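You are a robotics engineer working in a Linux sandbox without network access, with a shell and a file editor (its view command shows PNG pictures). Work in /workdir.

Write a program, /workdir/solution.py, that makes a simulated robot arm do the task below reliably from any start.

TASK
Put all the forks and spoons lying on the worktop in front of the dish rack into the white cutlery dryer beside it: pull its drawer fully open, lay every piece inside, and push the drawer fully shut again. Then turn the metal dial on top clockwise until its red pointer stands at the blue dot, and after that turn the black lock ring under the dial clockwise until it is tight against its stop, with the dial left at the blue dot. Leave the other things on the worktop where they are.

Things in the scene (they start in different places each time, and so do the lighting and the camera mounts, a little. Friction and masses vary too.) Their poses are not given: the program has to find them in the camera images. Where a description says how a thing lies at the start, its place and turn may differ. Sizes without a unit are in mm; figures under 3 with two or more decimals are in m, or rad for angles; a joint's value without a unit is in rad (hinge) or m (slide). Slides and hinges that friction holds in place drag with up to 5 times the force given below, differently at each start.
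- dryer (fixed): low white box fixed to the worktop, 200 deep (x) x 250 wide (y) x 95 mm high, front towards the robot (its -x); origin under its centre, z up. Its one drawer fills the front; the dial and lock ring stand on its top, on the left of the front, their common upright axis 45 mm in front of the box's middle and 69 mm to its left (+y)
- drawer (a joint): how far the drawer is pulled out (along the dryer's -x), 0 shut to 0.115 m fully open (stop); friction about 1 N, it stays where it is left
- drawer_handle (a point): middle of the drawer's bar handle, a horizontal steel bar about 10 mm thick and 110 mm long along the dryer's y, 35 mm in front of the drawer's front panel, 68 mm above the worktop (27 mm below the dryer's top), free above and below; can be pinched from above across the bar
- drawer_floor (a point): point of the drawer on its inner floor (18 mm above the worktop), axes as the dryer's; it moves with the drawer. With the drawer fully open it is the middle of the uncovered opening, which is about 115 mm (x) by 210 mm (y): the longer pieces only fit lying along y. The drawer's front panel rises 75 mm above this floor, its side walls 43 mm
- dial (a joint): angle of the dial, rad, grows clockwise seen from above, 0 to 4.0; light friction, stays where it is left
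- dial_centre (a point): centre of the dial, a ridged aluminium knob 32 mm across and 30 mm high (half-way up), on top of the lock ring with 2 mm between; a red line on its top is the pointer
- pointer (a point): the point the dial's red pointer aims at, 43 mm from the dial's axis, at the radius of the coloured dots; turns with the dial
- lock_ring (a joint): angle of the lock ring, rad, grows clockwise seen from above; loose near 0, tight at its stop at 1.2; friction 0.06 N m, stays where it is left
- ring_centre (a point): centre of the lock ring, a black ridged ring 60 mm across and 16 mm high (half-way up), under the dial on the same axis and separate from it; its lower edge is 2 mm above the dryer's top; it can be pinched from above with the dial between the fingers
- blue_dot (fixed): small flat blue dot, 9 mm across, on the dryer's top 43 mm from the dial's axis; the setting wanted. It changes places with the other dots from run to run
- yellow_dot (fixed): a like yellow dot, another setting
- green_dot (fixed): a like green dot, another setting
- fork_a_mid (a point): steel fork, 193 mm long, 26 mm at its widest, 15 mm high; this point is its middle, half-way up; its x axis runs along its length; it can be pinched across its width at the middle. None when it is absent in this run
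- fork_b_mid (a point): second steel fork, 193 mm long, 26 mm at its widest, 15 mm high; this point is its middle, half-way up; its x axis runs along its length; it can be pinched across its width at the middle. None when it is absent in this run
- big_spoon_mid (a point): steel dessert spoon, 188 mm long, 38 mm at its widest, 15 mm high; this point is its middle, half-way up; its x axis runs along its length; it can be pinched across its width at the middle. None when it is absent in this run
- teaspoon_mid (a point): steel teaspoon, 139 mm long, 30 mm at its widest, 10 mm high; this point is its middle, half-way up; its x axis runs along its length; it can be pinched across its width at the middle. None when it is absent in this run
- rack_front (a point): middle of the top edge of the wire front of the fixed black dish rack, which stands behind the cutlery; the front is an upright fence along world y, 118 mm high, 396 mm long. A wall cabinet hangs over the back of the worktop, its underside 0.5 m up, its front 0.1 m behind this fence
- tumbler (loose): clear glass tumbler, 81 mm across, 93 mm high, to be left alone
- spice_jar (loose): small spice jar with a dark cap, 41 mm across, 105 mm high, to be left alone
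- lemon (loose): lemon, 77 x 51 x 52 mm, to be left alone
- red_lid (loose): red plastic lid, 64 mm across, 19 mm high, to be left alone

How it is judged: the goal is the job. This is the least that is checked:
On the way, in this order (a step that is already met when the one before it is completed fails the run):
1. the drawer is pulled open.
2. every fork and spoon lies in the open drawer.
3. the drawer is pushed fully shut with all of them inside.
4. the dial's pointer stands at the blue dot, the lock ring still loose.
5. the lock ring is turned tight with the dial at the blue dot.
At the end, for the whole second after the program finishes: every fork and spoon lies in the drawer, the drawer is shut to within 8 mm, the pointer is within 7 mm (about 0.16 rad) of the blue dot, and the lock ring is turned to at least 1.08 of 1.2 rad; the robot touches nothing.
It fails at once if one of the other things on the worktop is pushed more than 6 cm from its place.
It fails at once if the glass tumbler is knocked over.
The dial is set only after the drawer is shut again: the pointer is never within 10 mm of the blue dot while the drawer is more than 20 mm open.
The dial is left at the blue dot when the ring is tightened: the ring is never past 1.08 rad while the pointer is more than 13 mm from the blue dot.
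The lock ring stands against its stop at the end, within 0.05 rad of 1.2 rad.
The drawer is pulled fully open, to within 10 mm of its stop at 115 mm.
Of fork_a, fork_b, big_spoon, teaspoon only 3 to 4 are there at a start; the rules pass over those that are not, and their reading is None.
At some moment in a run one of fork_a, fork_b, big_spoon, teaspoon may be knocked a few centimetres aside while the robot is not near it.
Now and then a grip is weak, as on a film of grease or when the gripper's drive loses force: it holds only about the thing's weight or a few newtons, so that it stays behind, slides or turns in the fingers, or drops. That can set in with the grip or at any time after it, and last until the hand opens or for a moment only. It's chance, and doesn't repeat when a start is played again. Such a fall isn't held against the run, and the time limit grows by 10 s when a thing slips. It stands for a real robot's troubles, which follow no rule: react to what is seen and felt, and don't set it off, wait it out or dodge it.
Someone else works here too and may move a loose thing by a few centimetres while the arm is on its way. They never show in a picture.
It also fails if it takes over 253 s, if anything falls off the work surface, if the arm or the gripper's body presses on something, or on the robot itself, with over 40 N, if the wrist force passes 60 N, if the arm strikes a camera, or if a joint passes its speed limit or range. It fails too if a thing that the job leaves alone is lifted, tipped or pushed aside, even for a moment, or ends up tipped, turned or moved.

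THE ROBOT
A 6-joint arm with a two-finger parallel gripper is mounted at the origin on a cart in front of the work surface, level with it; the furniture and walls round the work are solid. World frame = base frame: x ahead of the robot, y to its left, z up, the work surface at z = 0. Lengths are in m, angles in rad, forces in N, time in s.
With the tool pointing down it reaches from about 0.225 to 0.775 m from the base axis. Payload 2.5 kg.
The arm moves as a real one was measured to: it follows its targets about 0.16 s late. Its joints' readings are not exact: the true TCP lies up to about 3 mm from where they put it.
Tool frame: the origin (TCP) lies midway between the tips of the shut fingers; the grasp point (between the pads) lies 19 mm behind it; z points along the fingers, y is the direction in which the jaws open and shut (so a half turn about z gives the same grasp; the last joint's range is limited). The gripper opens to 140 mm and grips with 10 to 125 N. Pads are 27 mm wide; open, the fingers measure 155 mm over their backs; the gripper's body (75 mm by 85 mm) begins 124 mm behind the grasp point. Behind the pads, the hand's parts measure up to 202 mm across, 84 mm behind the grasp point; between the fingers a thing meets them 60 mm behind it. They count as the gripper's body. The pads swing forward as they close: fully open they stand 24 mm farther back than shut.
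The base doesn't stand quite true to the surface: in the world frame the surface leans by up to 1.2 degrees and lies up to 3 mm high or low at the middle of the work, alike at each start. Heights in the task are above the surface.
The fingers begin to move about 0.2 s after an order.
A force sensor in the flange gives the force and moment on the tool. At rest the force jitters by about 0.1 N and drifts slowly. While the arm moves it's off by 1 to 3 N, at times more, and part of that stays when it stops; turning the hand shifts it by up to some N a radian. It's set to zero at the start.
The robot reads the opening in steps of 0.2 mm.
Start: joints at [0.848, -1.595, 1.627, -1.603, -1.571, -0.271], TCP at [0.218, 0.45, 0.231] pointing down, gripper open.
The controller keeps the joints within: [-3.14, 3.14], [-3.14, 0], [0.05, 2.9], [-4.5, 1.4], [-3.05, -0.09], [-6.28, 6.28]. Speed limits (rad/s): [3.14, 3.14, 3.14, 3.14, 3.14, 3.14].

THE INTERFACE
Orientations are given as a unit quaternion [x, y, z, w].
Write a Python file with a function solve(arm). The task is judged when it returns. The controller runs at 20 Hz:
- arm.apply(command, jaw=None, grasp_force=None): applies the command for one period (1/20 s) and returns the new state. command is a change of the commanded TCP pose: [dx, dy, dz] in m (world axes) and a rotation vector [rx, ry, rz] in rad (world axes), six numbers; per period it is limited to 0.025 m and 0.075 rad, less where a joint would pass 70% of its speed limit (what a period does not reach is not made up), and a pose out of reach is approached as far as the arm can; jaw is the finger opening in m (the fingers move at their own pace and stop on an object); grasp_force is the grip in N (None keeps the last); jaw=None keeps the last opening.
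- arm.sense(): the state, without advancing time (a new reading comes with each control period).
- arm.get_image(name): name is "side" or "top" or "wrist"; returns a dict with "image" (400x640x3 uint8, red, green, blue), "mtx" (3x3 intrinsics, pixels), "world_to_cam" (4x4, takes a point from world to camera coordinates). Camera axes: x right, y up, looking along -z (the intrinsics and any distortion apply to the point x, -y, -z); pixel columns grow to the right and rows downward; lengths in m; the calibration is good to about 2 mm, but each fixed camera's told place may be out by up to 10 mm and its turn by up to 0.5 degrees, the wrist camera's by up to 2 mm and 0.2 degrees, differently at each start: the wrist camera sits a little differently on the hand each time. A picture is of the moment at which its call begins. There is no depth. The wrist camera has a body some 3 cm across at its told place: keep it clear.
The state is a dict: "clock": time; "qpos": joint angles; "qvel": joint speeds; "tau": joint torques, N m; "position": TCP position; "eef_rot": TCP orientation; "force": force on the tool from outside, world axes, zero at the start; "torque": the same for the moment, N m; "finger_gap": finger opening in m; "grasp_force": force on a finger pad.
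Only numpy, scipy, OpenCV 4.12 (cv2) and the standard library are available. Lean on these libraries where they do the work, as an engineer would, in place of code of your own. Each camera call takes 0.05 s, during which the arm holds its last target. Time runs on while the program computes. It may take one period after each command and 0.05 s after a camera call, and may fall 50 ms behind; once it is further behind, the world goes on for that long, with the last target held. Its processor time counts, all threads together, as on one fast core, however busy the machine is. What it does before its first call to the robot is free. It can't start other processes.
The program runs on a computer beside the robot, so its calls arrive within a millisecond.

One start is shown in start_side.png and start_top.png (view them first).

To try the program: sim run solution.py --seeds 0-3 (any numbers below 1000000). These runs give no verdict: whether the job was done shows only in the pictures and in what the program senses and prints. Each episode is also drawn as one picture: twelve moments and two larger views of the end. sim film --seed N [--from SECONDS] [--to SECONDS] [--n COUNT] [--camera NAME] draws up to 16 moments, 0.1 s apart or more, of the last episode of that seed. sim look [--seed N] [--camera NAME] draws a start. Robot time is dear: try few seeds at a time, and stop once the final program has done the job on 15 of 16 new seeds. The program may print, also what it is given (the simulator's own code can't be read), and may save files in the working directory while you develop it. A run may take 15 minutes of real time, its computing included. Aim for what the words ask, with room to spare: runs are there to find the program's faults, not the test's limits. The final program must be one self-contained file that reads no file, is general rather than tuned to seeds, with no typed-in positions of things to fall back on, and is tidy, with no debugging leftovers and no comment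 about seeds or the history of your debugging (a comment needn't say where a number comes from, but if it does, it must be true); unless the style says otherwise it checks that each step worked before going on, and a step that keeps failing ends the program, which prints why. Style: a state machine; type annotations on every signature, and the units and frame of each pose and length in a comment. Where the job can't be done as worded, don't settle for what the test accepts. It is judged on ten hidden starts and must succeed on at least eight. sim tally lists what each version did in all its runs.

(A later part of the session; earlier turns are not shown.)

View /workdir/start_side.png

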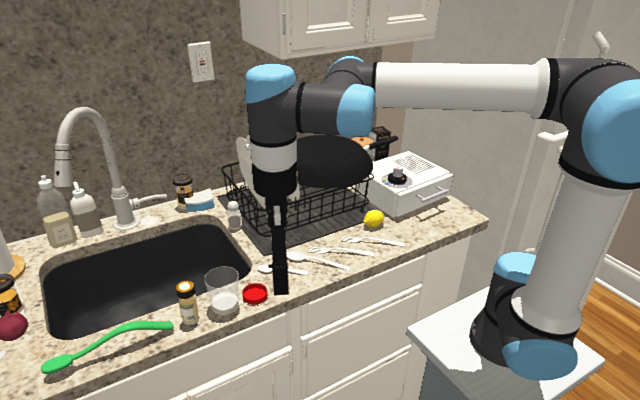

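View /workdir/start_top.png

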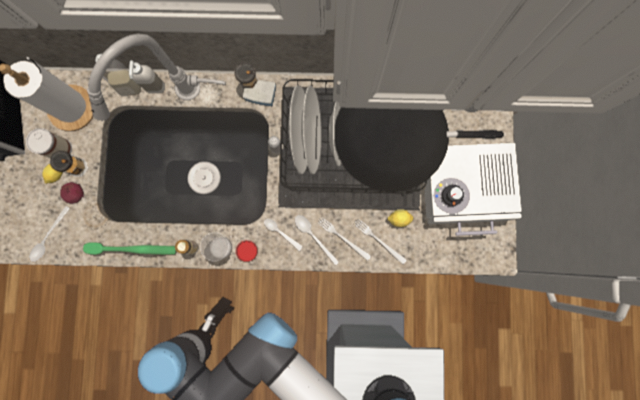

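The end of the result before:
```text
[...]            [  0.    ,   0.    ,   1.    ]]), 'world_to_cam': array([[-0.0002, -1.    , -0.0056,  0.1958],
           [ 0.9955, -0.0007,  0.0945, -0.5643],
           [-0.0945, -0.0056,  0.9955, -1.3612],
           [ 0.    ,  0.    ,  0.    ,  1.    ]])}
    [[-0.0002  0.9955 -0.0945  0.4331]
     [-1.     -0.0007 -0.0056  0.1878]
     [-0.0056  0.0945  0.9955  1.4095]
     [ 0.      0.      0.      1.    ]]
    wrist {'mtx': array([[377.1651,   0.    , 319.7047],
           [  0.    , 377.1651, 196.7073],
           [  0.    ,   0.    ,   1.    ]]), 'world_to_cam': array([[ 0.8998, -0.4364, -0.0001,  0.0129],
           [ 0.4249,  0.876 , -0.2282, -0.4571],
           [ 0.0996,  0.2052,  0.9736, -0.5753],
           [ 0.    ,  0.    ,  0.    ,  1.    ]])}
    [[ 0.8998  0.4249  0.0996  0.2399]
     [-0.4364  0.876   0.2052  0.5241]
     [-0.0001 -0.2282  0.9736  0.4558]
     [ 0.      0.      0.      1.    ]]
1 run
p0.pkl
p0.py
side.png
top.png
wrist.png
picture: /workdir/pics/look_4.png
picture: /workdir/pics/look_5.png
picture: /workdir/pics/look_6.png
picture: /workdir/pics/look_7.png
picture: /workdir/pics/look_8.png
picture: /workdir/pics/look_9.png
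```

```bash
cd /workdir; python3 -c "
import cv2,numpy as np
ims=[cv2.imread(f'pics/look_{s}.png') for s in range(4,10)]
print(ims[0].shape)
ims=[cv2.resize(i[110:300,170:560],None,fx=2,fy=2,interpolation=cv2.INTER_CUBIC) for i in ims]
cv2.imwrite('dev/m.png',np.vstack([np.hstack(ims[i:i+2]) for i in (0,2,4)]))"
```

View /workdir/dev/m.png

View /workdir/dev/wrist.png

```text
(400, 640, 3)
```

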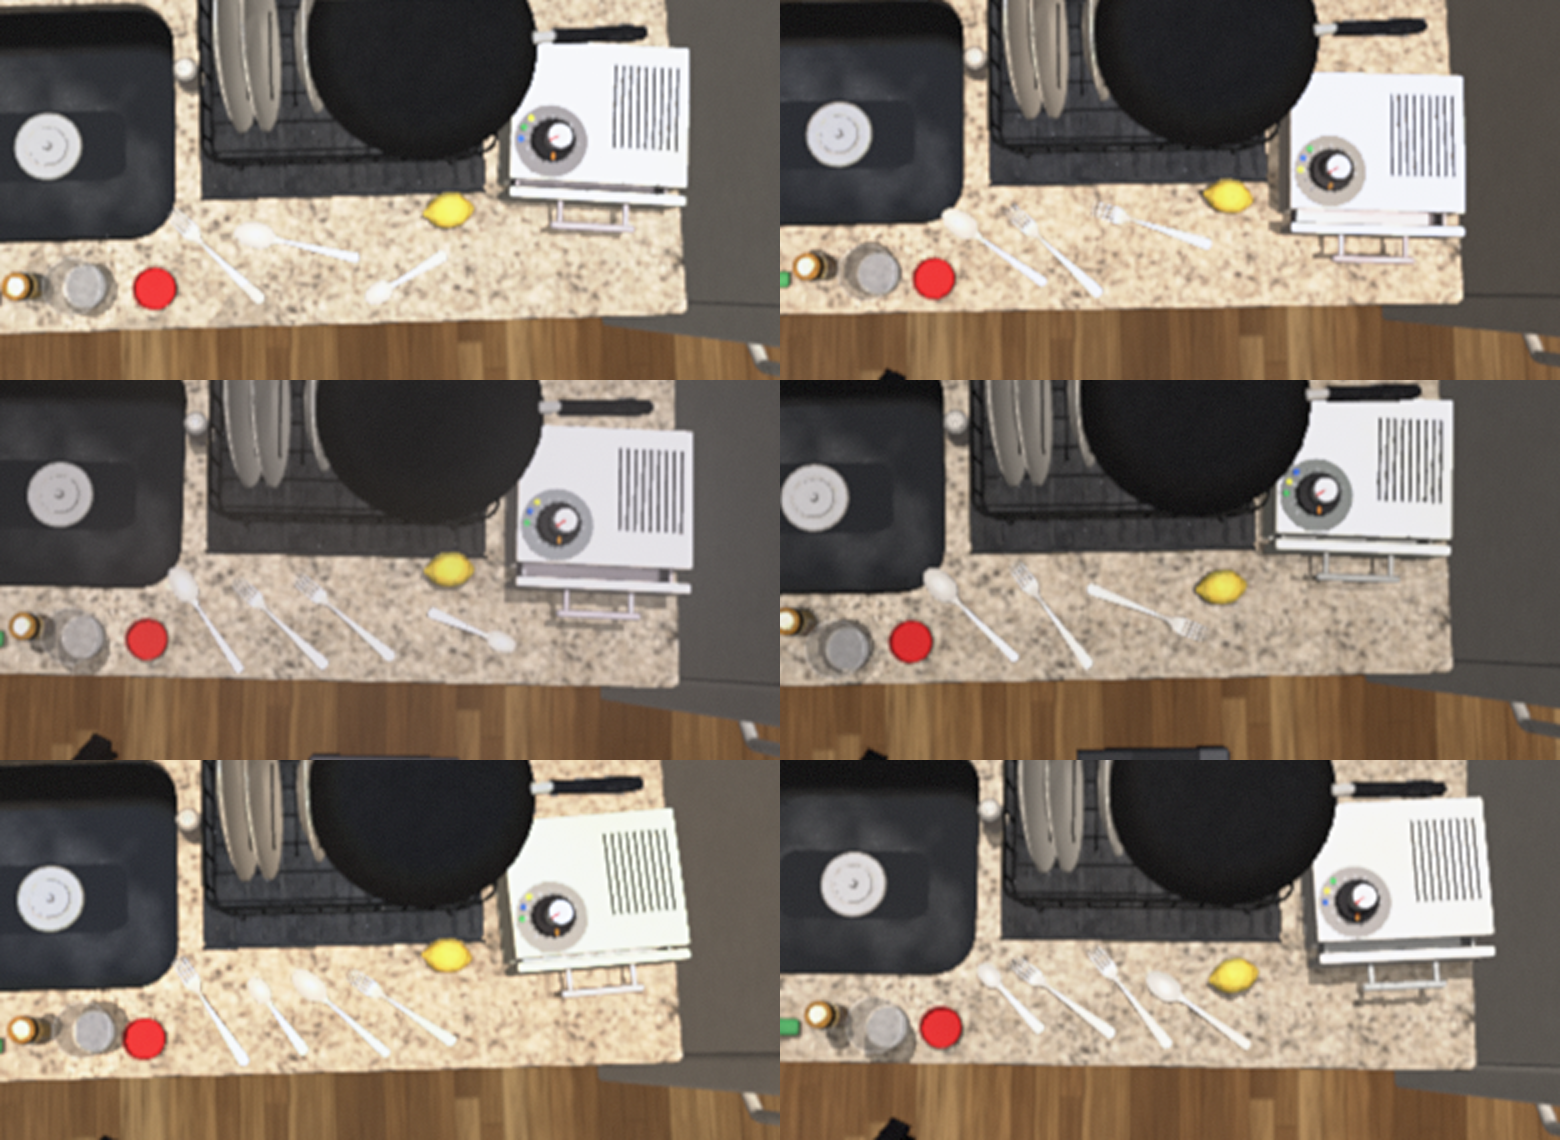

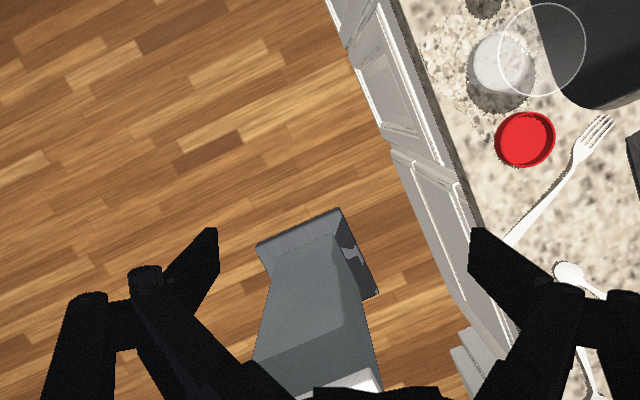

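```bash
cd /workdir; cat > dev/u.py <<'E'
import numpy as np, cv2, pickle
np.set_printoptions(precision=4,suppress=True,linewidth=160)
def proj(v,P):
    P=np.atleast_2d(P); c=P@v['world_to_cam'][:3,:3].T+v['world_to_cam'][:3,3]; c=c*[1,-1,-1]
    u=c@v['mtx'].T; return u[:,:2]/u[:,2:]
def ray(v,px):
    T=np.linalg.inv(v['world_to_cam']); d=np.linalg.inv(v['mtx'])@[px[0],px[1],1]; d=T[:3,:3]@(d*[1,-1,-1]); return T[:3,3],d/np.linalg.norm(d)
def back(v,px,z):
    o,d=ray(v,px); return o+d*(z-o[2])/d[2]
def tri(*vp):
    A=np.zeros((3,3));b=np.zeros(3)
    for v,p in vp:
        o,d=ray(v,p); M=np.eye(3)-np.outer(d,d);A+=M;b+=M@o
    return np.linalg.solve(A,b)
def ortho(v,x0,x1,y0,y1,z,res):
    xs=np.arange(x1,x0,-res);ys=np.arange(y1,y0,-res)
    X,Y=np.meshgrid(xs,ys,indexing='ij'); p=proj(v,np.c_[X.ravel(),Y.ravel(),np.full(X.size,z)]).astype(np.float32).reshape(*X.shape,2)
    return cv2.remap(v['image'],p[...,0],p[...,1],cv2.INTER_CUBIC)
E
cd dev; python3 -c "
from u import *
s,d=pickle.load(open('p0.pkl','rb'))
o=ortho(d['top'],.25,.95,-.5,.7,0,.001)[...,::-1].copy()
for x in np.arange(.3,.95,.1): cv2.line(o,(0,int((.95-x)*1000)),(1200,int((.95-x)*1000)),(0,255,0),1); cv2.putText(o,'%.1f'%x,(0,int((.95-x)*1000)),0,.6,(0,255,255),2)
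for y in np.arange(-.4,.7,.1): cv2.line(o,(int((.7-y)*1000),0),(int((.7-y)*1000),700),(0,255,0),1);cv2.putText(o,'%.1f'%y,(int((.7-y)*1000),20),0,.6,(0,255,255),2)
cv2.imwrite('m.png',o)
cv2.imwrite('m2.png',cv2.resize(d['side']['image'][90:290,200:500,::-1],None,fx=4,fy=4,interpolation=cv2.INTER_CUBIC))"
```

View /workdir/dev/m.png

View /workdir/dev/m2.png

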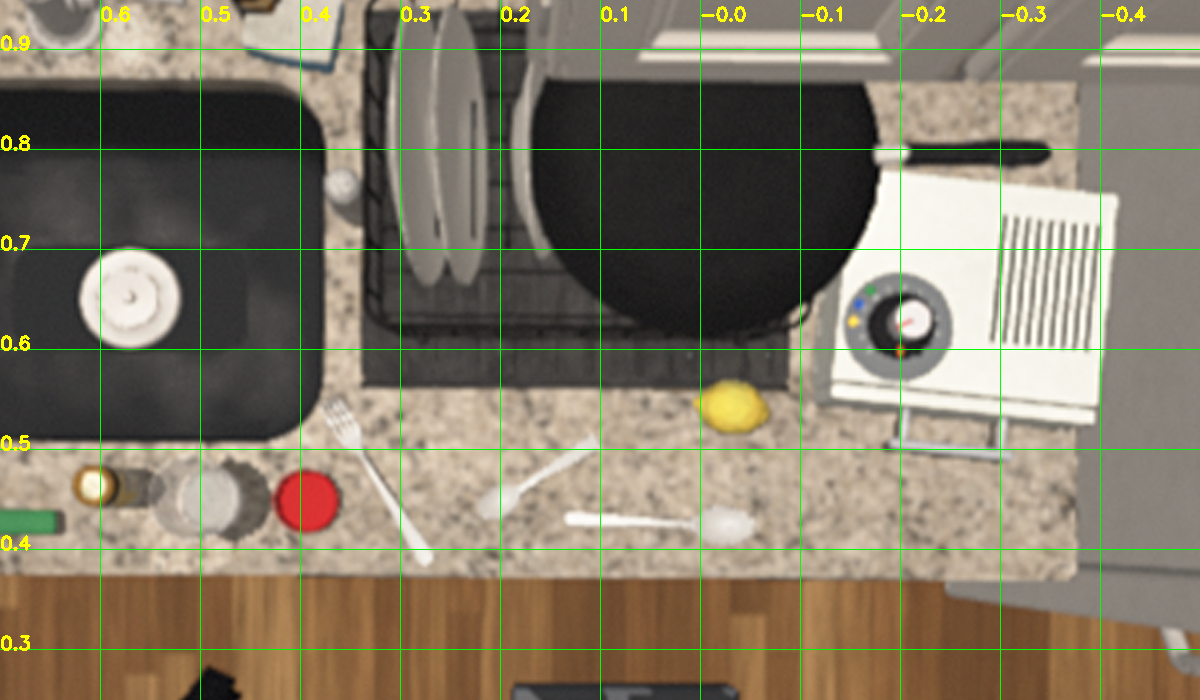

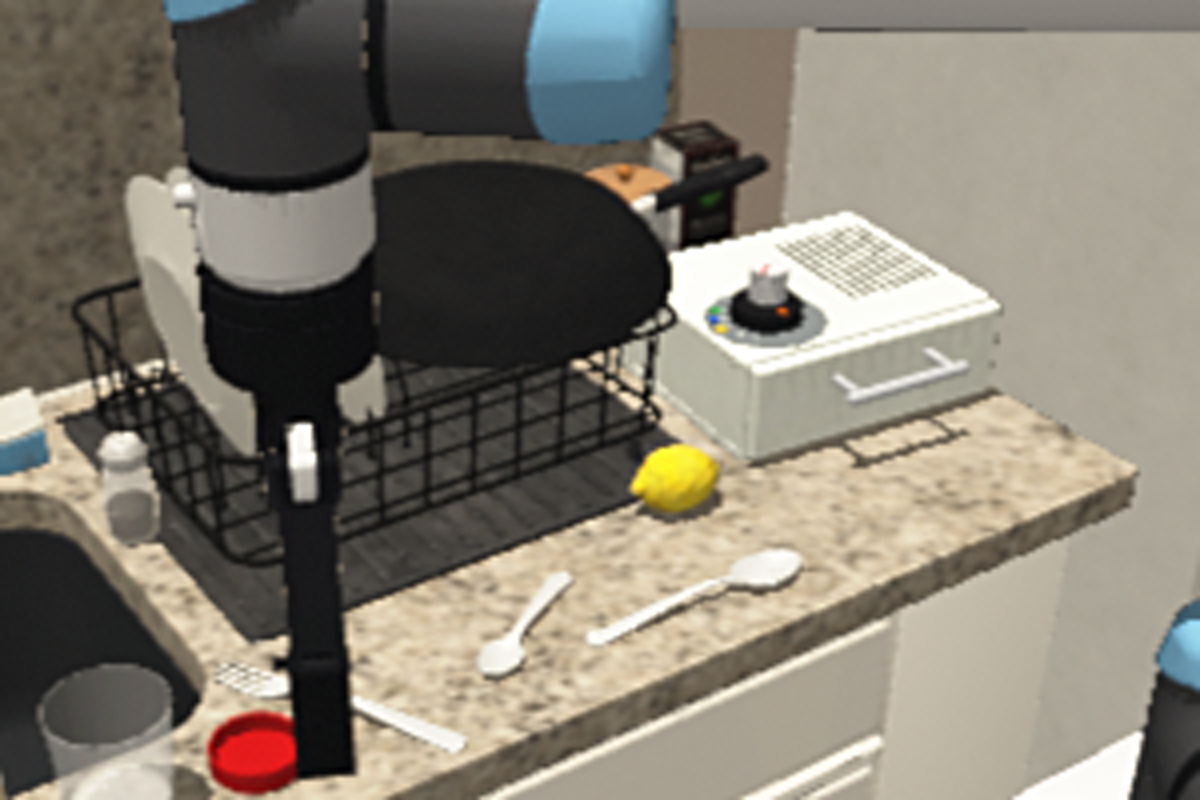

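```bash
cd /workdir; cat > dev/p1.py <<'E'
import numpy as np, pickle, time
from scipy.spatial.transform import Rotation as R
def solve(arm):
    np.set_printoptions(precision=4,suppress=True)
    s=arm.sense(); P=np.array(s['position']); m=R.from_quat(s['eef_rot']).as_matrix(); yaw=np.arctan2(m[1,0],m[0,0])
    out=[]
    def snap(n,tag):
        v=arm.get_image(n); v['state']=arm.sense(); v['name']=n; v['tag']=tag; out.append(v)
    def go(p,y,jaw=None):
        nonlocal P,yaw
        p=np.array(p); y=np.radians(y); n=int(max(np.linalg.norm(p-P)/.25,abs(y-yaw)/.8,.4)*20)+1
        t=np.linspace(0,1,n+1); w=np.diff(t*t*(3-2*t))
        for k in w: arm.apply(np.r_[(p-P)*k,0,0,(y-yaw)*k],jaw=jaw)
        P,yaw=p,y
        e=[]
        for i in range(12):
            s=arm.apply(np.zeros(6)); e.append(np.linalg.norm(s['position']-P)*1000)
        print(p,np.round(e,1),s['position']-P,s['force'],s['qpos'],s['finger_gap'])
    snap('top','t');snap('side','s')
    go([.42,.25,.2],90);snap('wrist','a')
    go([.45,.15,.16],90);snap('wrist','b')
    go([.45,-.02,.16],90);snap('wrist','c')
    go([.46,-.23,.2],90);snap('wrist','d')
    go([.55,-.23,.2],90);snap('wrist','e')
    go([.58,-.17,.18],90);snap('wrist','f')
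    go([.47,-.23,.2],0);snap('wrist','g')
    go([.42,.0,.2],0);snap('wrist','h')
    go([.42,.2,.2],0);snap('wrist','i')
    go([.46,.2,.08],70,.04);snap('wrist','j')
    pickle.dump(out,open('/workdir/dev/p1_%d.pkl'%(time.time()*10%1e7),'wb'))
E
sim run dev/p1.py --seeds 4,6,8 || sim run dev/p1.py --seeds 4-6; ls dev
```

```text
seed 4: ran (17.35 s)
  peaks (forces smoothed over 0.04 s; joint_speed as a share of its limit): {'wrist_N': 2.02, 'joint_speed': 0.42}
  printed:
    [0.42 0.25 0.2 ] [10.9  6.2  3.5  1.9  1.   0.6  0.3  0.2  0.1  0.1  0.   0. ] [0. 0. 0.] [ 0.6859 -0.5722 -0.1766] [ 0.2592 -1.6167  1.7283 -1.6824 -1.5708 -1.3115] 0.139894
    [0.45 0.15 0.16] [20.3 11.8  6.6  3.6  2.   1.1  0.6  0.3  0.2  0.1  0.1  0. ] [0. 0. 0.] [ 0.9708 -0.0379  0.25  ] [ 0.0354 -1.6368  1.8506 -1.7846 -1.5708 -1.5354] 0.139894
    [ 0.45 -0.02  0.16] [15.5  8.9  4.9  2.7  1.5  0.8  0.4  0.2  0.1  0.1  0.   0. ] [0. 0. 0.] [ 1.1149 -0.3363  0.0233] [-0.3464 -1.6971  1.9045 -1.7782 -1.5708 -1.9172] 0.139894
    [ 0.46 -0.23  0.2 ] [12.7  7.3  4.   2.2  1.2  0.6  0.3  0.2  0.1  0.1  0.   0. ] [0. 0. 0.] [ 1.0596 -0.0298 -0.0977] [-0.7272 -1.5543  1.667  -1.6834 -1.5708 -2.298 ] 0.139894
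    [ 0.55 -0.23  0.2 ] [16.5  9.7  5.5  3.   1.7  0.9  0.5  0.3  0.1  0.1  0.1  0. ] [-0. -0. -0.] [ 1.2803 -0.8483  0.1052] [-0.6228 -1.3564  1.4443 -1.6587 -1.5708 -2.1936] 0.139894
    [ 0.58 -0.17  0.18] [12.7  7.3  4.   2.2  1.2  0.6  0.3  0.2  0.1  0.   0.   0. ] [-0. -0.  0.] [ 1.5713 -0.6641 -0.2318] [-0.5087 -1.3313  1.4643 -1.7038 -1.5708 -2.0795] 0.139894
    [ 0.47 -0.23  0.2 ] [1.7 1.  0.6 0.3 0.2 0.1 0.1 0.  0.  0.  0.  0. ] [0. 0. 0.] [0.262  3.1464 0.2226] [-0.714  -1.5325  1.6445 -1.6828 -1.5708 -0.7141] 0.139894
    [0.42 0.   0.2 ] [12.6  7.2  4.   2.2  1.2  0.7  0.4  0.2  0.1  0.1  0.   0. ] [ 0. -0.  0.] [ 0.4587  2.6766 -0.0624] [-0.3248 -1.7901  1.8768 -1.6575 -1.5708 -0.3248] 0.139894
    [0.42 0.2  0.2 ] [13.3  7.7  4.3  2.3  1.3  0.7  0.4  0.2  0.1  0.1  0.   0. ] [ 0. -0.  0.] [0.2565 2.8435 0.0182] [ 0.1522 -1.6752  1.782  -1.6776 -1.5708  0.1522] 0.139894
    [0.46 0.2  0.08] [2.8 1.6 0.9 0.5 0.3 0.1 0.1 0.  0.  0.  0.  0. ] [0. 0. 0.] [ 0.1744 -0.135   0.6075] [ 0.1397 -1.5072  1.9368 -2.0004 -1.5708 -1.082 ] 0.040001999999999996
seed 6: ran (17.35 s)
  peaks (forces smoothed over 0.04 s; joint_speed as a share of its limit): {'wrist_N': 2.02, 'joint_speed': 0.42}
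  printed:
    [0.42 0.25 0.2 ] [10.9  6.3  3.5  1.9  1.   0.6  0.3  0.2  0.1  0.1  0.   0. ] [-0.  0. -0.] [-1.818   0.5168 -0.0172] [ 0.2592 -1.6167  1.7284 -1.6825 -1.5708 -1.3115] 0.139894
    [0.45 0.15 0.16] [20.3 11.8  6.6  3.6  2.   1.1  0.6  0.3  0.2  0.1  0.1  0. ] [-0.  0.  0.] [-1.6462  0.6699  0.1729] [ 0.0354 -1.6368  1.8507 -1.7847 -1.5708 -1.5354] 0.139894
    [ 0.45 -0.02  0.16] [15.5  8.9  5.   2.7  1.5  0.8  0.4  0.2  0.1  0.1  0.   0. ] [-0.  0. -0.] [-1.477   0.7228  0.0161] [-0.3464 -1.6971  1.9046 -1.7783 -1.5708 -1.9172] 0.139894
    [ 0.46 -0.23  0.2 ] [12.7  7.3  4.   2.2  1.2  0.6  0.4  0.2  0.1  0.1  0.1  0. ] [-0.  0. -0.] [-1.4978  0.2409  0.1043] [-0.7272 -1.5543  1.667  -1.6835 -1.5708 -2.298 ] 0.139894
    [ 0.55 -0.23  0.2 ] [16.5  9.7  5.5  3.   1.7  0.9  0.5  0.3  0.2  0.1  0.1  0. ] [-0.  0. -0.] [-1.9244  0.3793 -0.0553] [-0.6228 -1.3565  1.4444 -1.6587 -1.5708 -2.1936] 0.139894
    [ 0.58 -0.17  0.18] [12.7  7.3  4.   2.2  1.2  0.6  0.3  0.2  0.1  0.1  0.   0. ] [-0. -0. -0.] [-1.7574  0.216   0.3104] [-0.5087 -1.3313  1.4644 -1.7039 -1.5708 -2.0795] 0.139894
    [ 0.47 -0.23  0.2 ] [1.7 1.  0.5 0.3 0.2 0.1 0.  0.  0.  0.  0.  0. ] [ 0. -0. -0.] [ 1.8734 -2.5186  0.2238] [-0.7141 -1.5325  1.6446 -1.6829 -1.5708 -0.7141] 0.139894
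    [0.42 0.   0.2 ] [12.5  7.2  4.   2.2  1.2  0.6  0.3  0.2  0.1  0.1  0.   0. ] [ 0. -0.  0.] [ 1.6504 -3.0527  0.1085] [-0.3247 -1.7902  1.8769 -1.6575 -1.5708 -0.3248] 0.139894
    [0.42 0.2  0.2 ] [13.3  7.7  4.3  2.3  1.3  0.7  0.4  0.2  0.1  0.1  0.   0. ] [-0. -0. -0.] [ 1.6995 -3.5504  0.0999] [ 0.1522 -1.6752  1.7821 -1.6777 -1.5708  0.1521] 0.139894
    [0.46 0.2  0.08] [2.8 1.6 0.9 0.5 0.3 0.1 0.1 0.  0.  0.  0.  0. ] [-0.  0. -0.] [-0.3824  0.3118  0.2576] [ 0.1397 -1.5073  1.9369 -2.0004 -1.5708 -1.082 ] 0.040001999999999996
seed 8: ran (17.35 s)
  peaks (forces smoothed over 0.04 s; joint_speed as a share of its limit): {'wrist_N': 2.02, 'joint_speed': 0.42}; upsets: ['fork_a was moved 16 mm at 3.3 s']
  printed:
    [0.42 0.25 0.2 ] [10.9  6.2  3.5  1.9  1.   0.6  0.3  0.2  0.1  0.   0.   0. ] [-0.  0. -0.] [1.5382 0.0688 0.1014] [ 0.2592 -1.6167  1.7284 -1.6825 -1.5708 -1.3116] 0.139894
    [0.45 0.15 0.16] [20.3 11.7  6.5  3.6  1.9  1.   0.5  0.3  0.2  0.1  0.   0. ] [-0.  0.  0.] [ 1.6405 -0.5043  0.0994] [ 0.0354 -1.6368  1.8507 -1.7847 -1.5708 -1.5354] 0.139894
    [ 0.45 -0.02  0.16] [15.5  8.9  4.9  2.7  1.5  0.8  0.4  0.2  0.1  0.1  0.   0. ] [ 0.  0. -0.] [ 1.6419  0.0044 -0.1086] [-0.3464 -1.6971  1.9046 -1.7783 -1.5708 -1.9173] 0.139894
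    [ 0.46 -0.23  0.2 ] [12.7  7.3  4.   2.2  1.2  0.6  0.4  0.2  0.1  0.   0.1  0. ] [ 0.  0. -0.] [ 1.8114 -0.0482 -0.2833] [-0.7272 -1.5543  1.667  -1.6835 -1.5708 -2.298 ] 0.139894
    [ 0.55 -0.23  0.2 ] [16.5  9.7  5.5  3.   1.7  0.9  0.5  0.3  0.2  0.1  0.   0. ] [-0. -0. -0.] [ 1.672  -0.5918 -0.2256] [-0.6228 -1.3565  1.4444 -1.6587 -1.5708 -2.1936] 0.139894
    [ 0.58 -0.17  0.18] [12.7  7.3  4.1  2.2  1.2  0.6  0.3  0.2  0.1  0.1  0.   0. ] [-0. -0. -0.] [ 1.6788 -0.7923  0.3801] [-0.5087 -1.3313  1.4643 -1.7039 -1.5708 -2.0795] 0.139894
    [ 0.47 -0.23  0.2 ] [1.7 1.  0.6 0.3 0.2 0.1 0.1 0.  0.  0.  0.  0. ] [ 0. -0. -0.] [-1.2116  4.4109 -0.0219] [-0.7141 -1.5325  1.6446 -1.6829 -1.5708 -0.7141] 0.139894
    [0.42 0.   0.2 ] [12.6  7.2  4.   2.2  1.2  0.7  0.4  0.2  0.1  0.1  0.   0. ] [-0. -0. -0.] [-1.8832  3.8106 -0.0921] [-0.3248 -1.7901  1.8769 -1.6575 -1.5708 -0.3248] 0.139894
    [0.42 0.2  0.2 ] [13.3  7.7  4.3  2.4  1.3  0.7  0.4  0.2  0.1  0.1  0.   0. ] [-0. -0. -0.] [-1.4993  4.1102 -0.005 ] [ 0.1522 -1.6752  1.7821 -1.6777 -1.5708  0.1521] 0.139894
    [0.46 0.2  0.08] [2.8 1.6 0.9 0.5 0.2 0.1 0.1 0.  0.  0.  0.  0. ] [-0. -0. -0.] [0.5341 0.2888 0.1442] [ 0.1397 -1.5072  1.9369 -2.0004 -1.5708 -1.082 ] 0.040001999999999996
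seed 4 drawn, picture: /workdir/pics/film_4_4.png
seed 6 drawn, picture: /workdir/pics/film_4_6.png
seed 8 drawn, picture: /workdir/pics/film_4_8.png
3 run
m.png
m2.png
p0.pkl
p0.py
p1.py
p1_2197921.pkl
p1_2197923.pkl
side.png
top.png
u.py
wrist.png
```

```bash
cd /workdir/dev; python3 -c "
from u import *
import glob
for k,f in enumerate(sorted(glob.glob('p1_*.pkl'))):
    o=pickle.load(open(f,'rb'))
    ims=[v['image'][...,::-1] for v in o[2:]]
    cv2.imwrite(f'm{k}.png',np.vstack([np.hstack(ims[i:i+3]) for i in (0,3,6)]))
"
```

View /workdir/dev/m0.png

View /workdir/dev/m1.png

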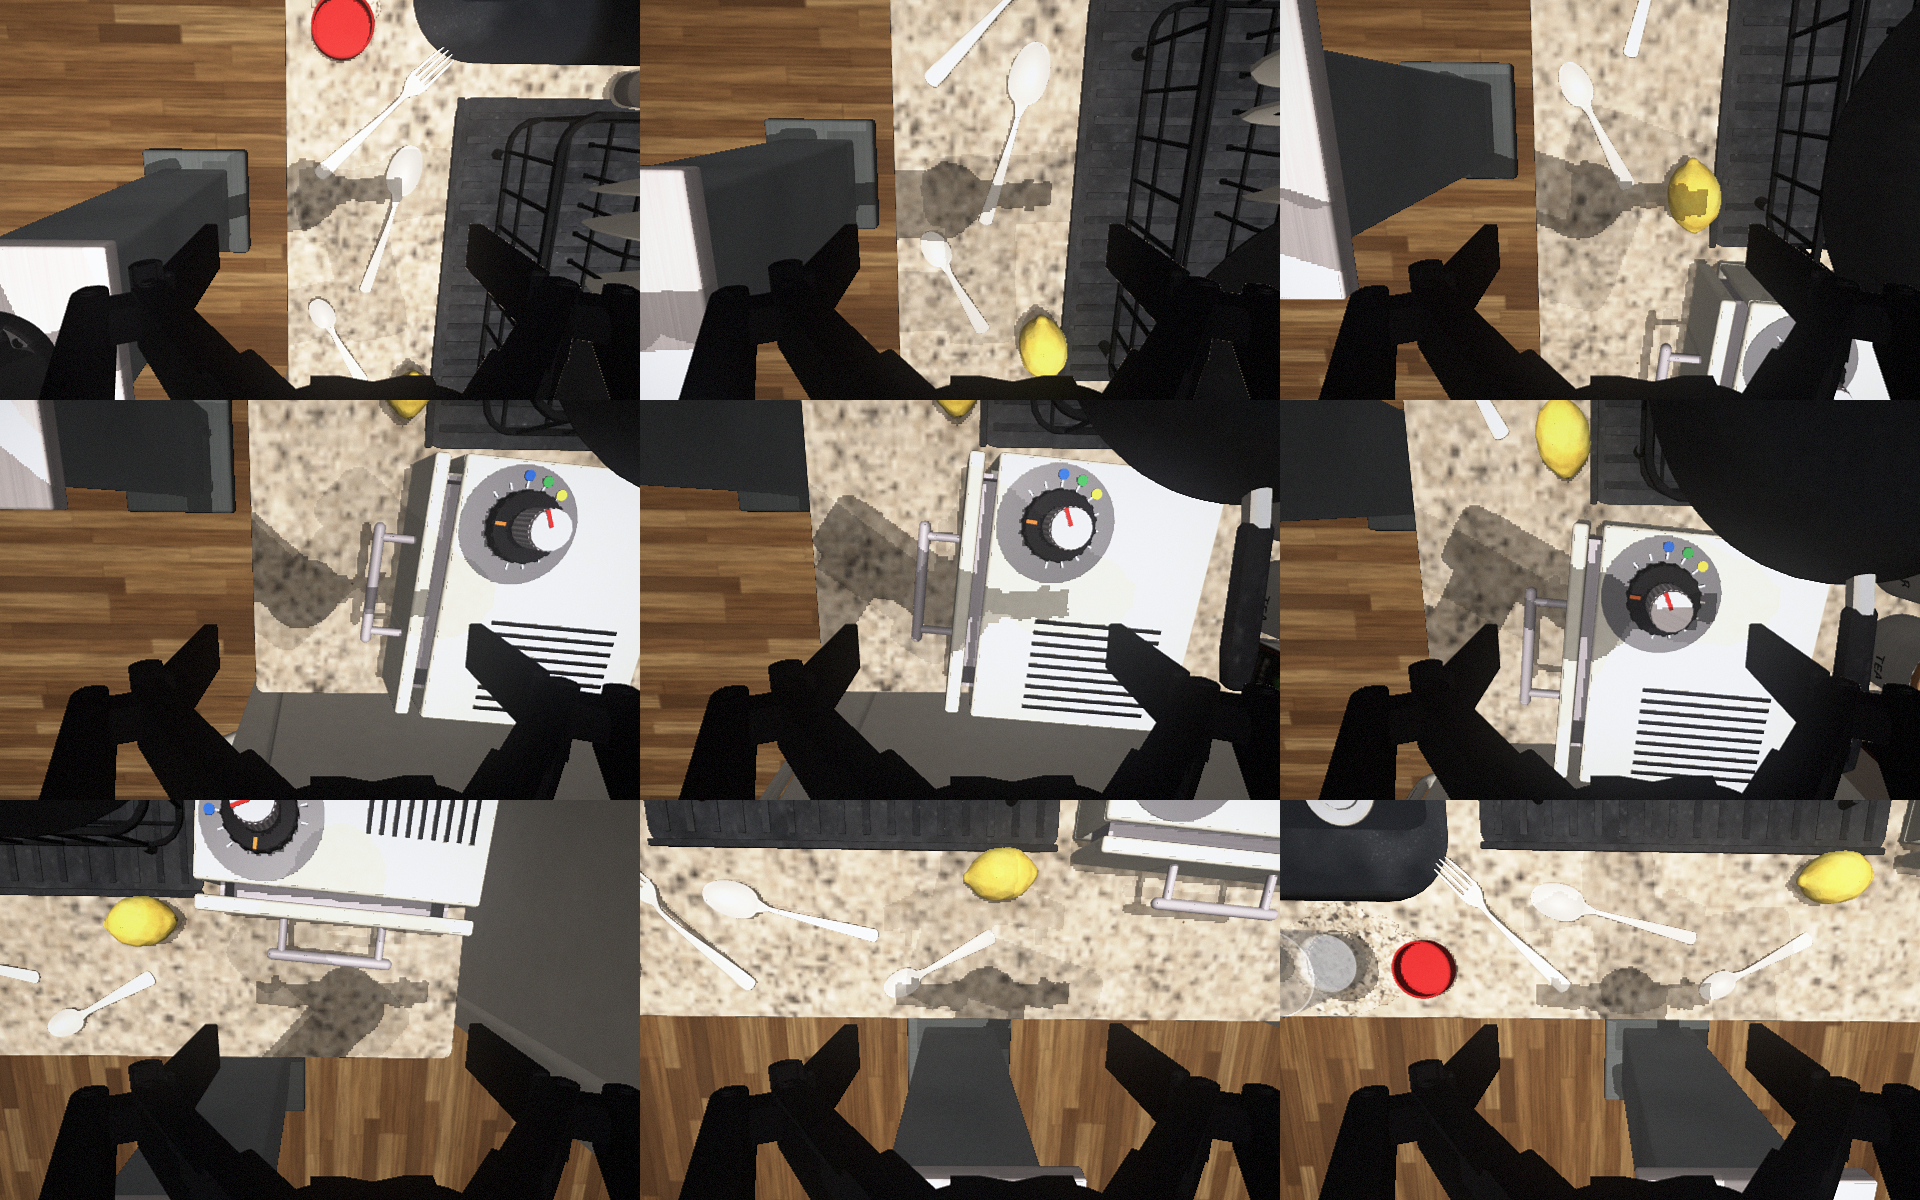

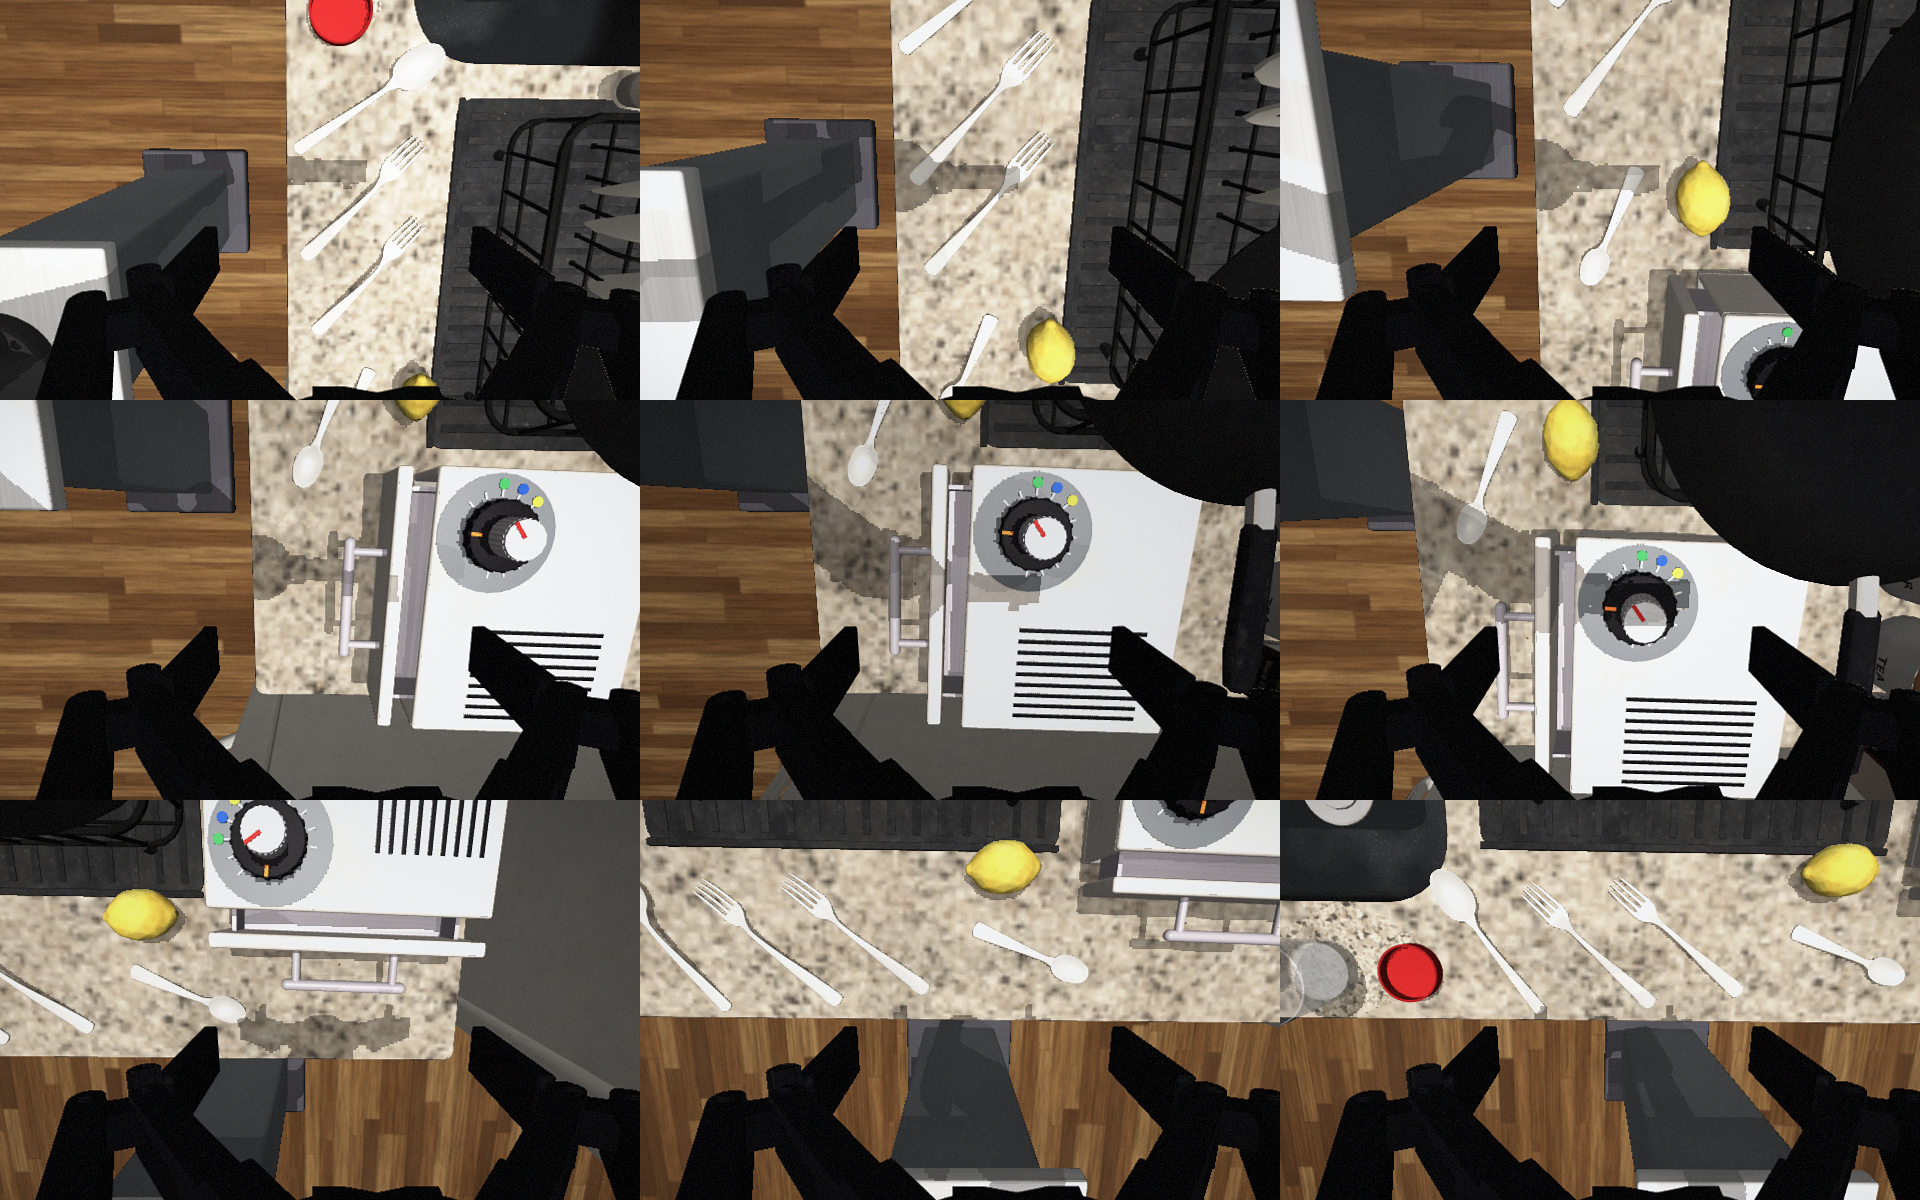

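```bash
cd /workdir/dev; python3 -c "
from u import *
import glob
rows=[]
for k,f in enumerate(sorted(glob.glob('p1_*.pkl'))):
    o=pickle.load(open(f,'rb'))
    r=[]
    for i in (3,9,11):
        im=o[i]['image'].astype(np.float32)+8
        im=cv2.GaussianBlur(im,(0,0),.7)
        c=np.log(im[...,0]/im[...,2])
        r.append(cv2.applyColorMap(np.clip((c+.1)/.4*255,0,255).astype(np.uint8),cv2.COLORMAP_TURBO))
    rows.append(np.hstack(r))
    a=o[6]; 
    cv2.imwrite(f'm{k}.png',np.hstack([ortho(o[j],.42,.75,-.42,-.07,.095,.0005)[...,::-1] for j in (5,6)]))
cv2.imwrite('m.png',np.vstack(rows))
"
```

View /workdir/dev/m.png

View /workdir/dev/m1.png

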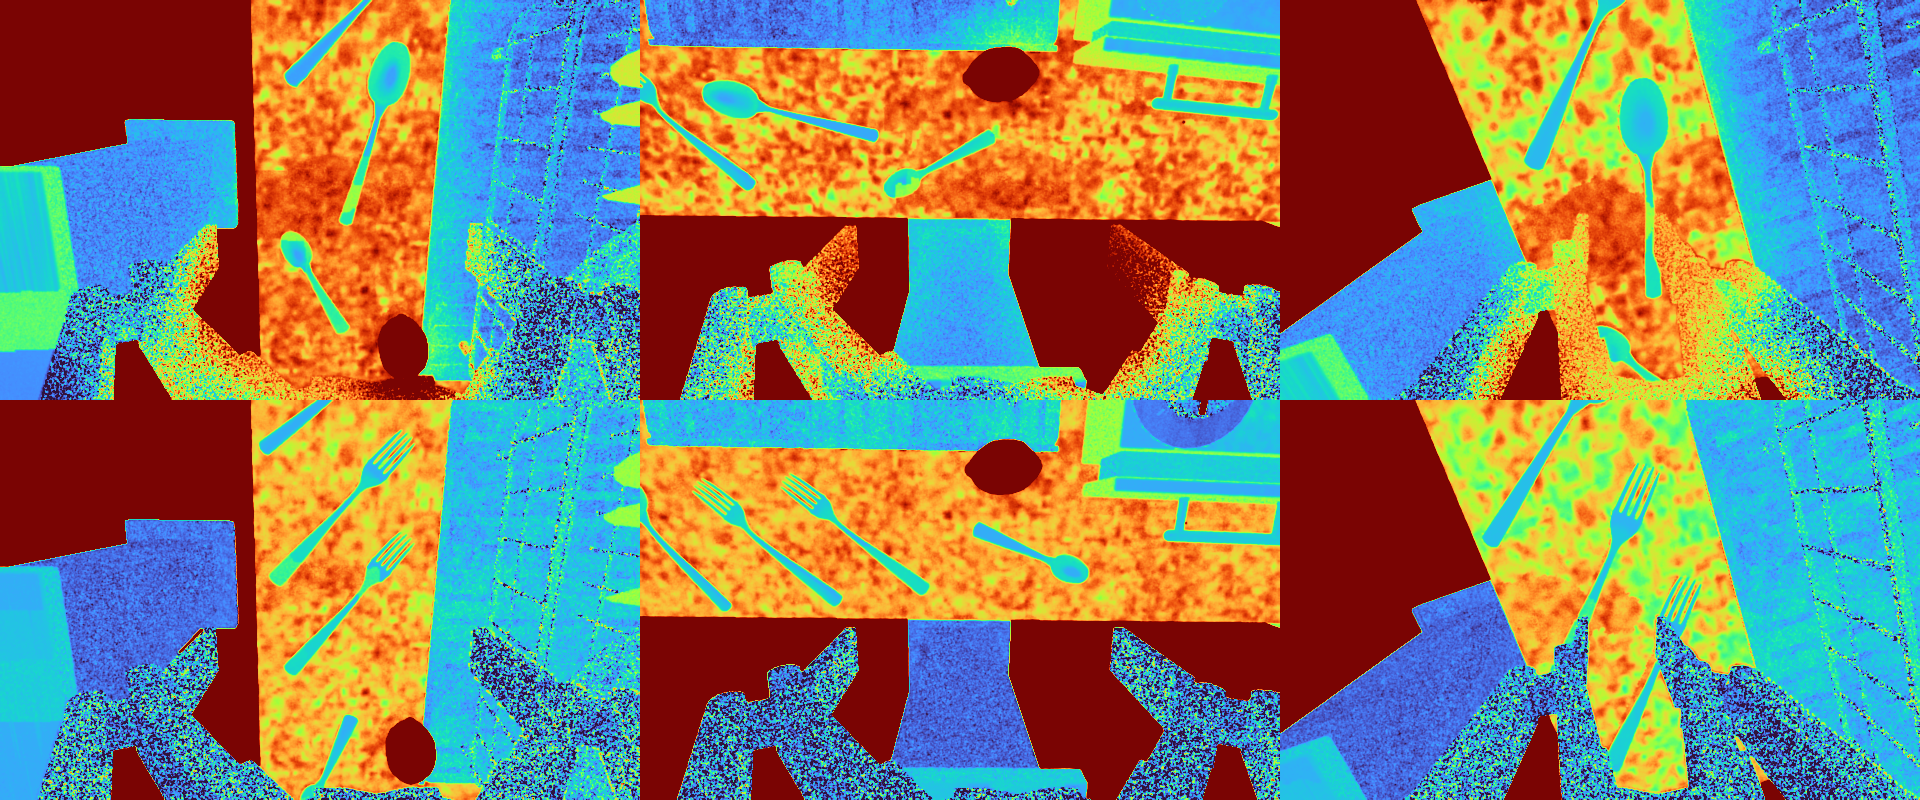

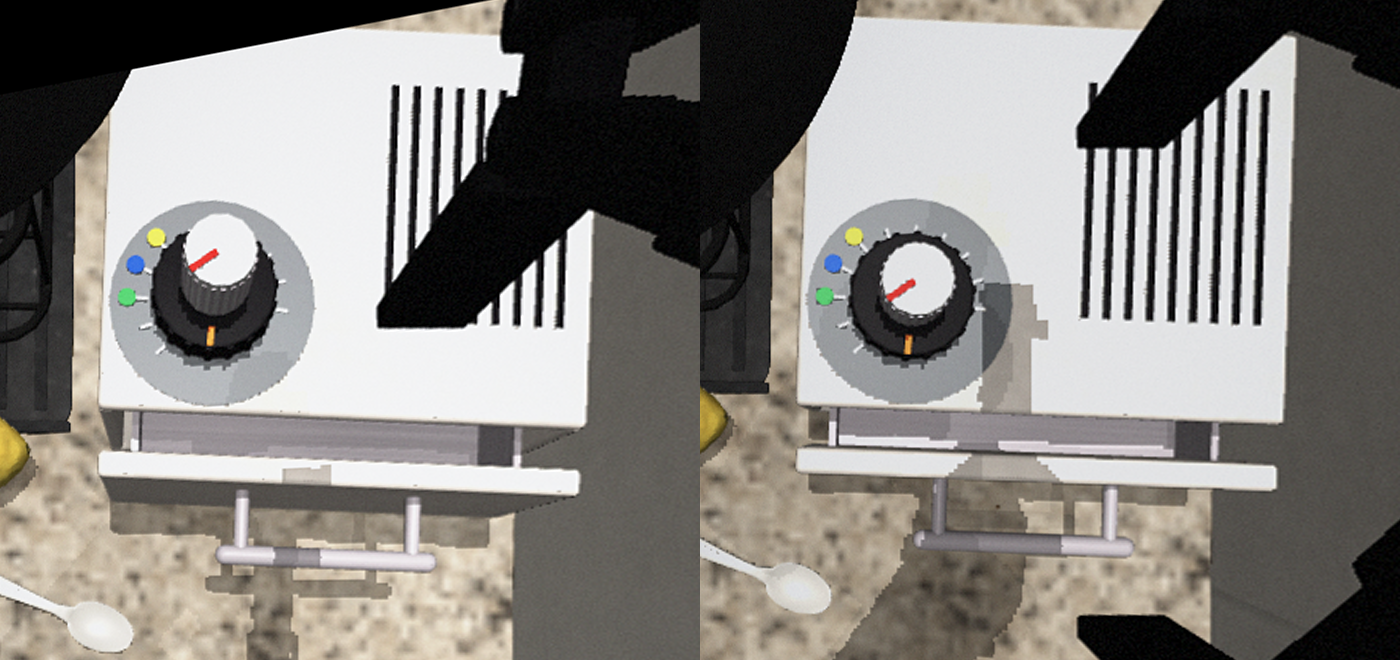

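```bash
cd /workdir/dev; cat > a1.py <<'E'
from u import *
import glob
for k,f in enumerate(sorted(glob.glob('p1_*.pkl'))):
    o=pickle.load(open(f,'rb')); V={v['tag']:v for v in o}
    sift=cv2.SIFT_create(contrastThreshold=.02); F={t:sift.detectAndCompute(cv2.cvtColor(V[t]['image'],cv2.COLOR_RGB2GRAY),None) for t in 'abcdefghij'}
    allp=[]
    for a,b in ['ab','bc','de','hi','gh','bj']:
        m=cv2.BFMatcher().knnMatch(F[a][1],F[b][1],k=2); P=[]
        for x,y in m:
            if x.distance<.6*y.distance:
                pa,pb=F[a][0][x.queryIdx].pt,F[b][0][x.trainIdx].pt
                p=tri((V[a],pa),(V[b],pb))
                if abs(p[2])<.02 and .38<p[0]<.56 and np.linalg.norm(proj(V[a],p)-pa)<1.5: P.append(p)
        P=np.array(P); print(a,b,len(P),np.median(P,0),P[:,2].std()); allp.append(P)
    P=np.vstack(allp); A=np.c_[np.ones(len(P)),P[:,0]-.47,P[:,1]]; w=np.ones(len(P),bool)
    for i in range(5): c=np.linalg.lstsq(A[w],P[w,2],rcond=None)[0]; w=abs(A@c-P[:,2])<.002
    print(c)
    def dot(v,col):
        h=cv2.cvtColor(v['image'],cv2.COLOR_RGB2HSV); m=cv2.inRange(h,(col-10,130,90),(col+10,255,255)); n,l,s,c=cv2.connectedComponentsWithStats(m); return c[1+np.argmax(s[1:,4])]
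    print('blue',[tri(*[(V[t],dot(V[t],110)) for t in ts]) for ts in ('de','ef','df','def','eg')])
    cv2.imwrite(f'm{k}.png',np.vstack([ortho(V[t],.37,.57,-.1,.4,.005,.0004)[...,::-1] for t in 'bi']))
E
python3 a1.py
```

View /workdir/dev/m0.png

```text
a b 91 [ 0.4759  0.1285 -0.0047] 0.0021925657173203043
b c 45 [ 0.4784  0.0653 -0.0048] 0.0010120629145495576
d e 121 [ 0.4522 -0.0976 -0.0048] 0.0013547053848063878
h i 161 [ 0.4536  0.1383 -0.0036] 0.00322317693106353
g h 109 [ 0.4509  0.037  -0.0043] 0.0025004179621638135
b j 83 [ 0.4585  0.2584 -0.0015] 0.0021495251492585164
[-0.0048 -0.0175  0.0124]
blue [array([ 0.6247, -0.1257,  0.0905]), array([ 0.6247, -0.1248,  0.0893]), array([ 0.6246, -0.1254,  0.0897]), array([ 0.6247, -0.1253,  0.0898]), array([ 0.627 , -0.1244,  0.0831])]
a b 168 [ 0.4956  0.0758 -0.0023] 0.0020089797180447206
b c 132 [ 0.4877  0.0461 -0.0019] 0.0009824294711471902
d e 94 [ 0.4544 -0.1312 -0.0022] 0.0015328212650971885
h i 210 [ 0.45    0.0573 -0.0019] 0.003133821125041366
g h 121 [ 0.4553  0.0169 -0.0016] 0.00233630794005448
b j 71 [0.479  0.2571 0.0025] 0.002303092486547145
[-0.0025 -0.0146  0.0169]
blue [array([ 0.6189, -0.1369,  0.0933]), array([ 0.6188, -0.1361,  0.0922]), array([ 0.6188, -0.1367,  0.0925]), array([ 0.6189, -0.1366,  0.0926]), array([ 0.6202, -0.136 ,  0.0871])]
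```

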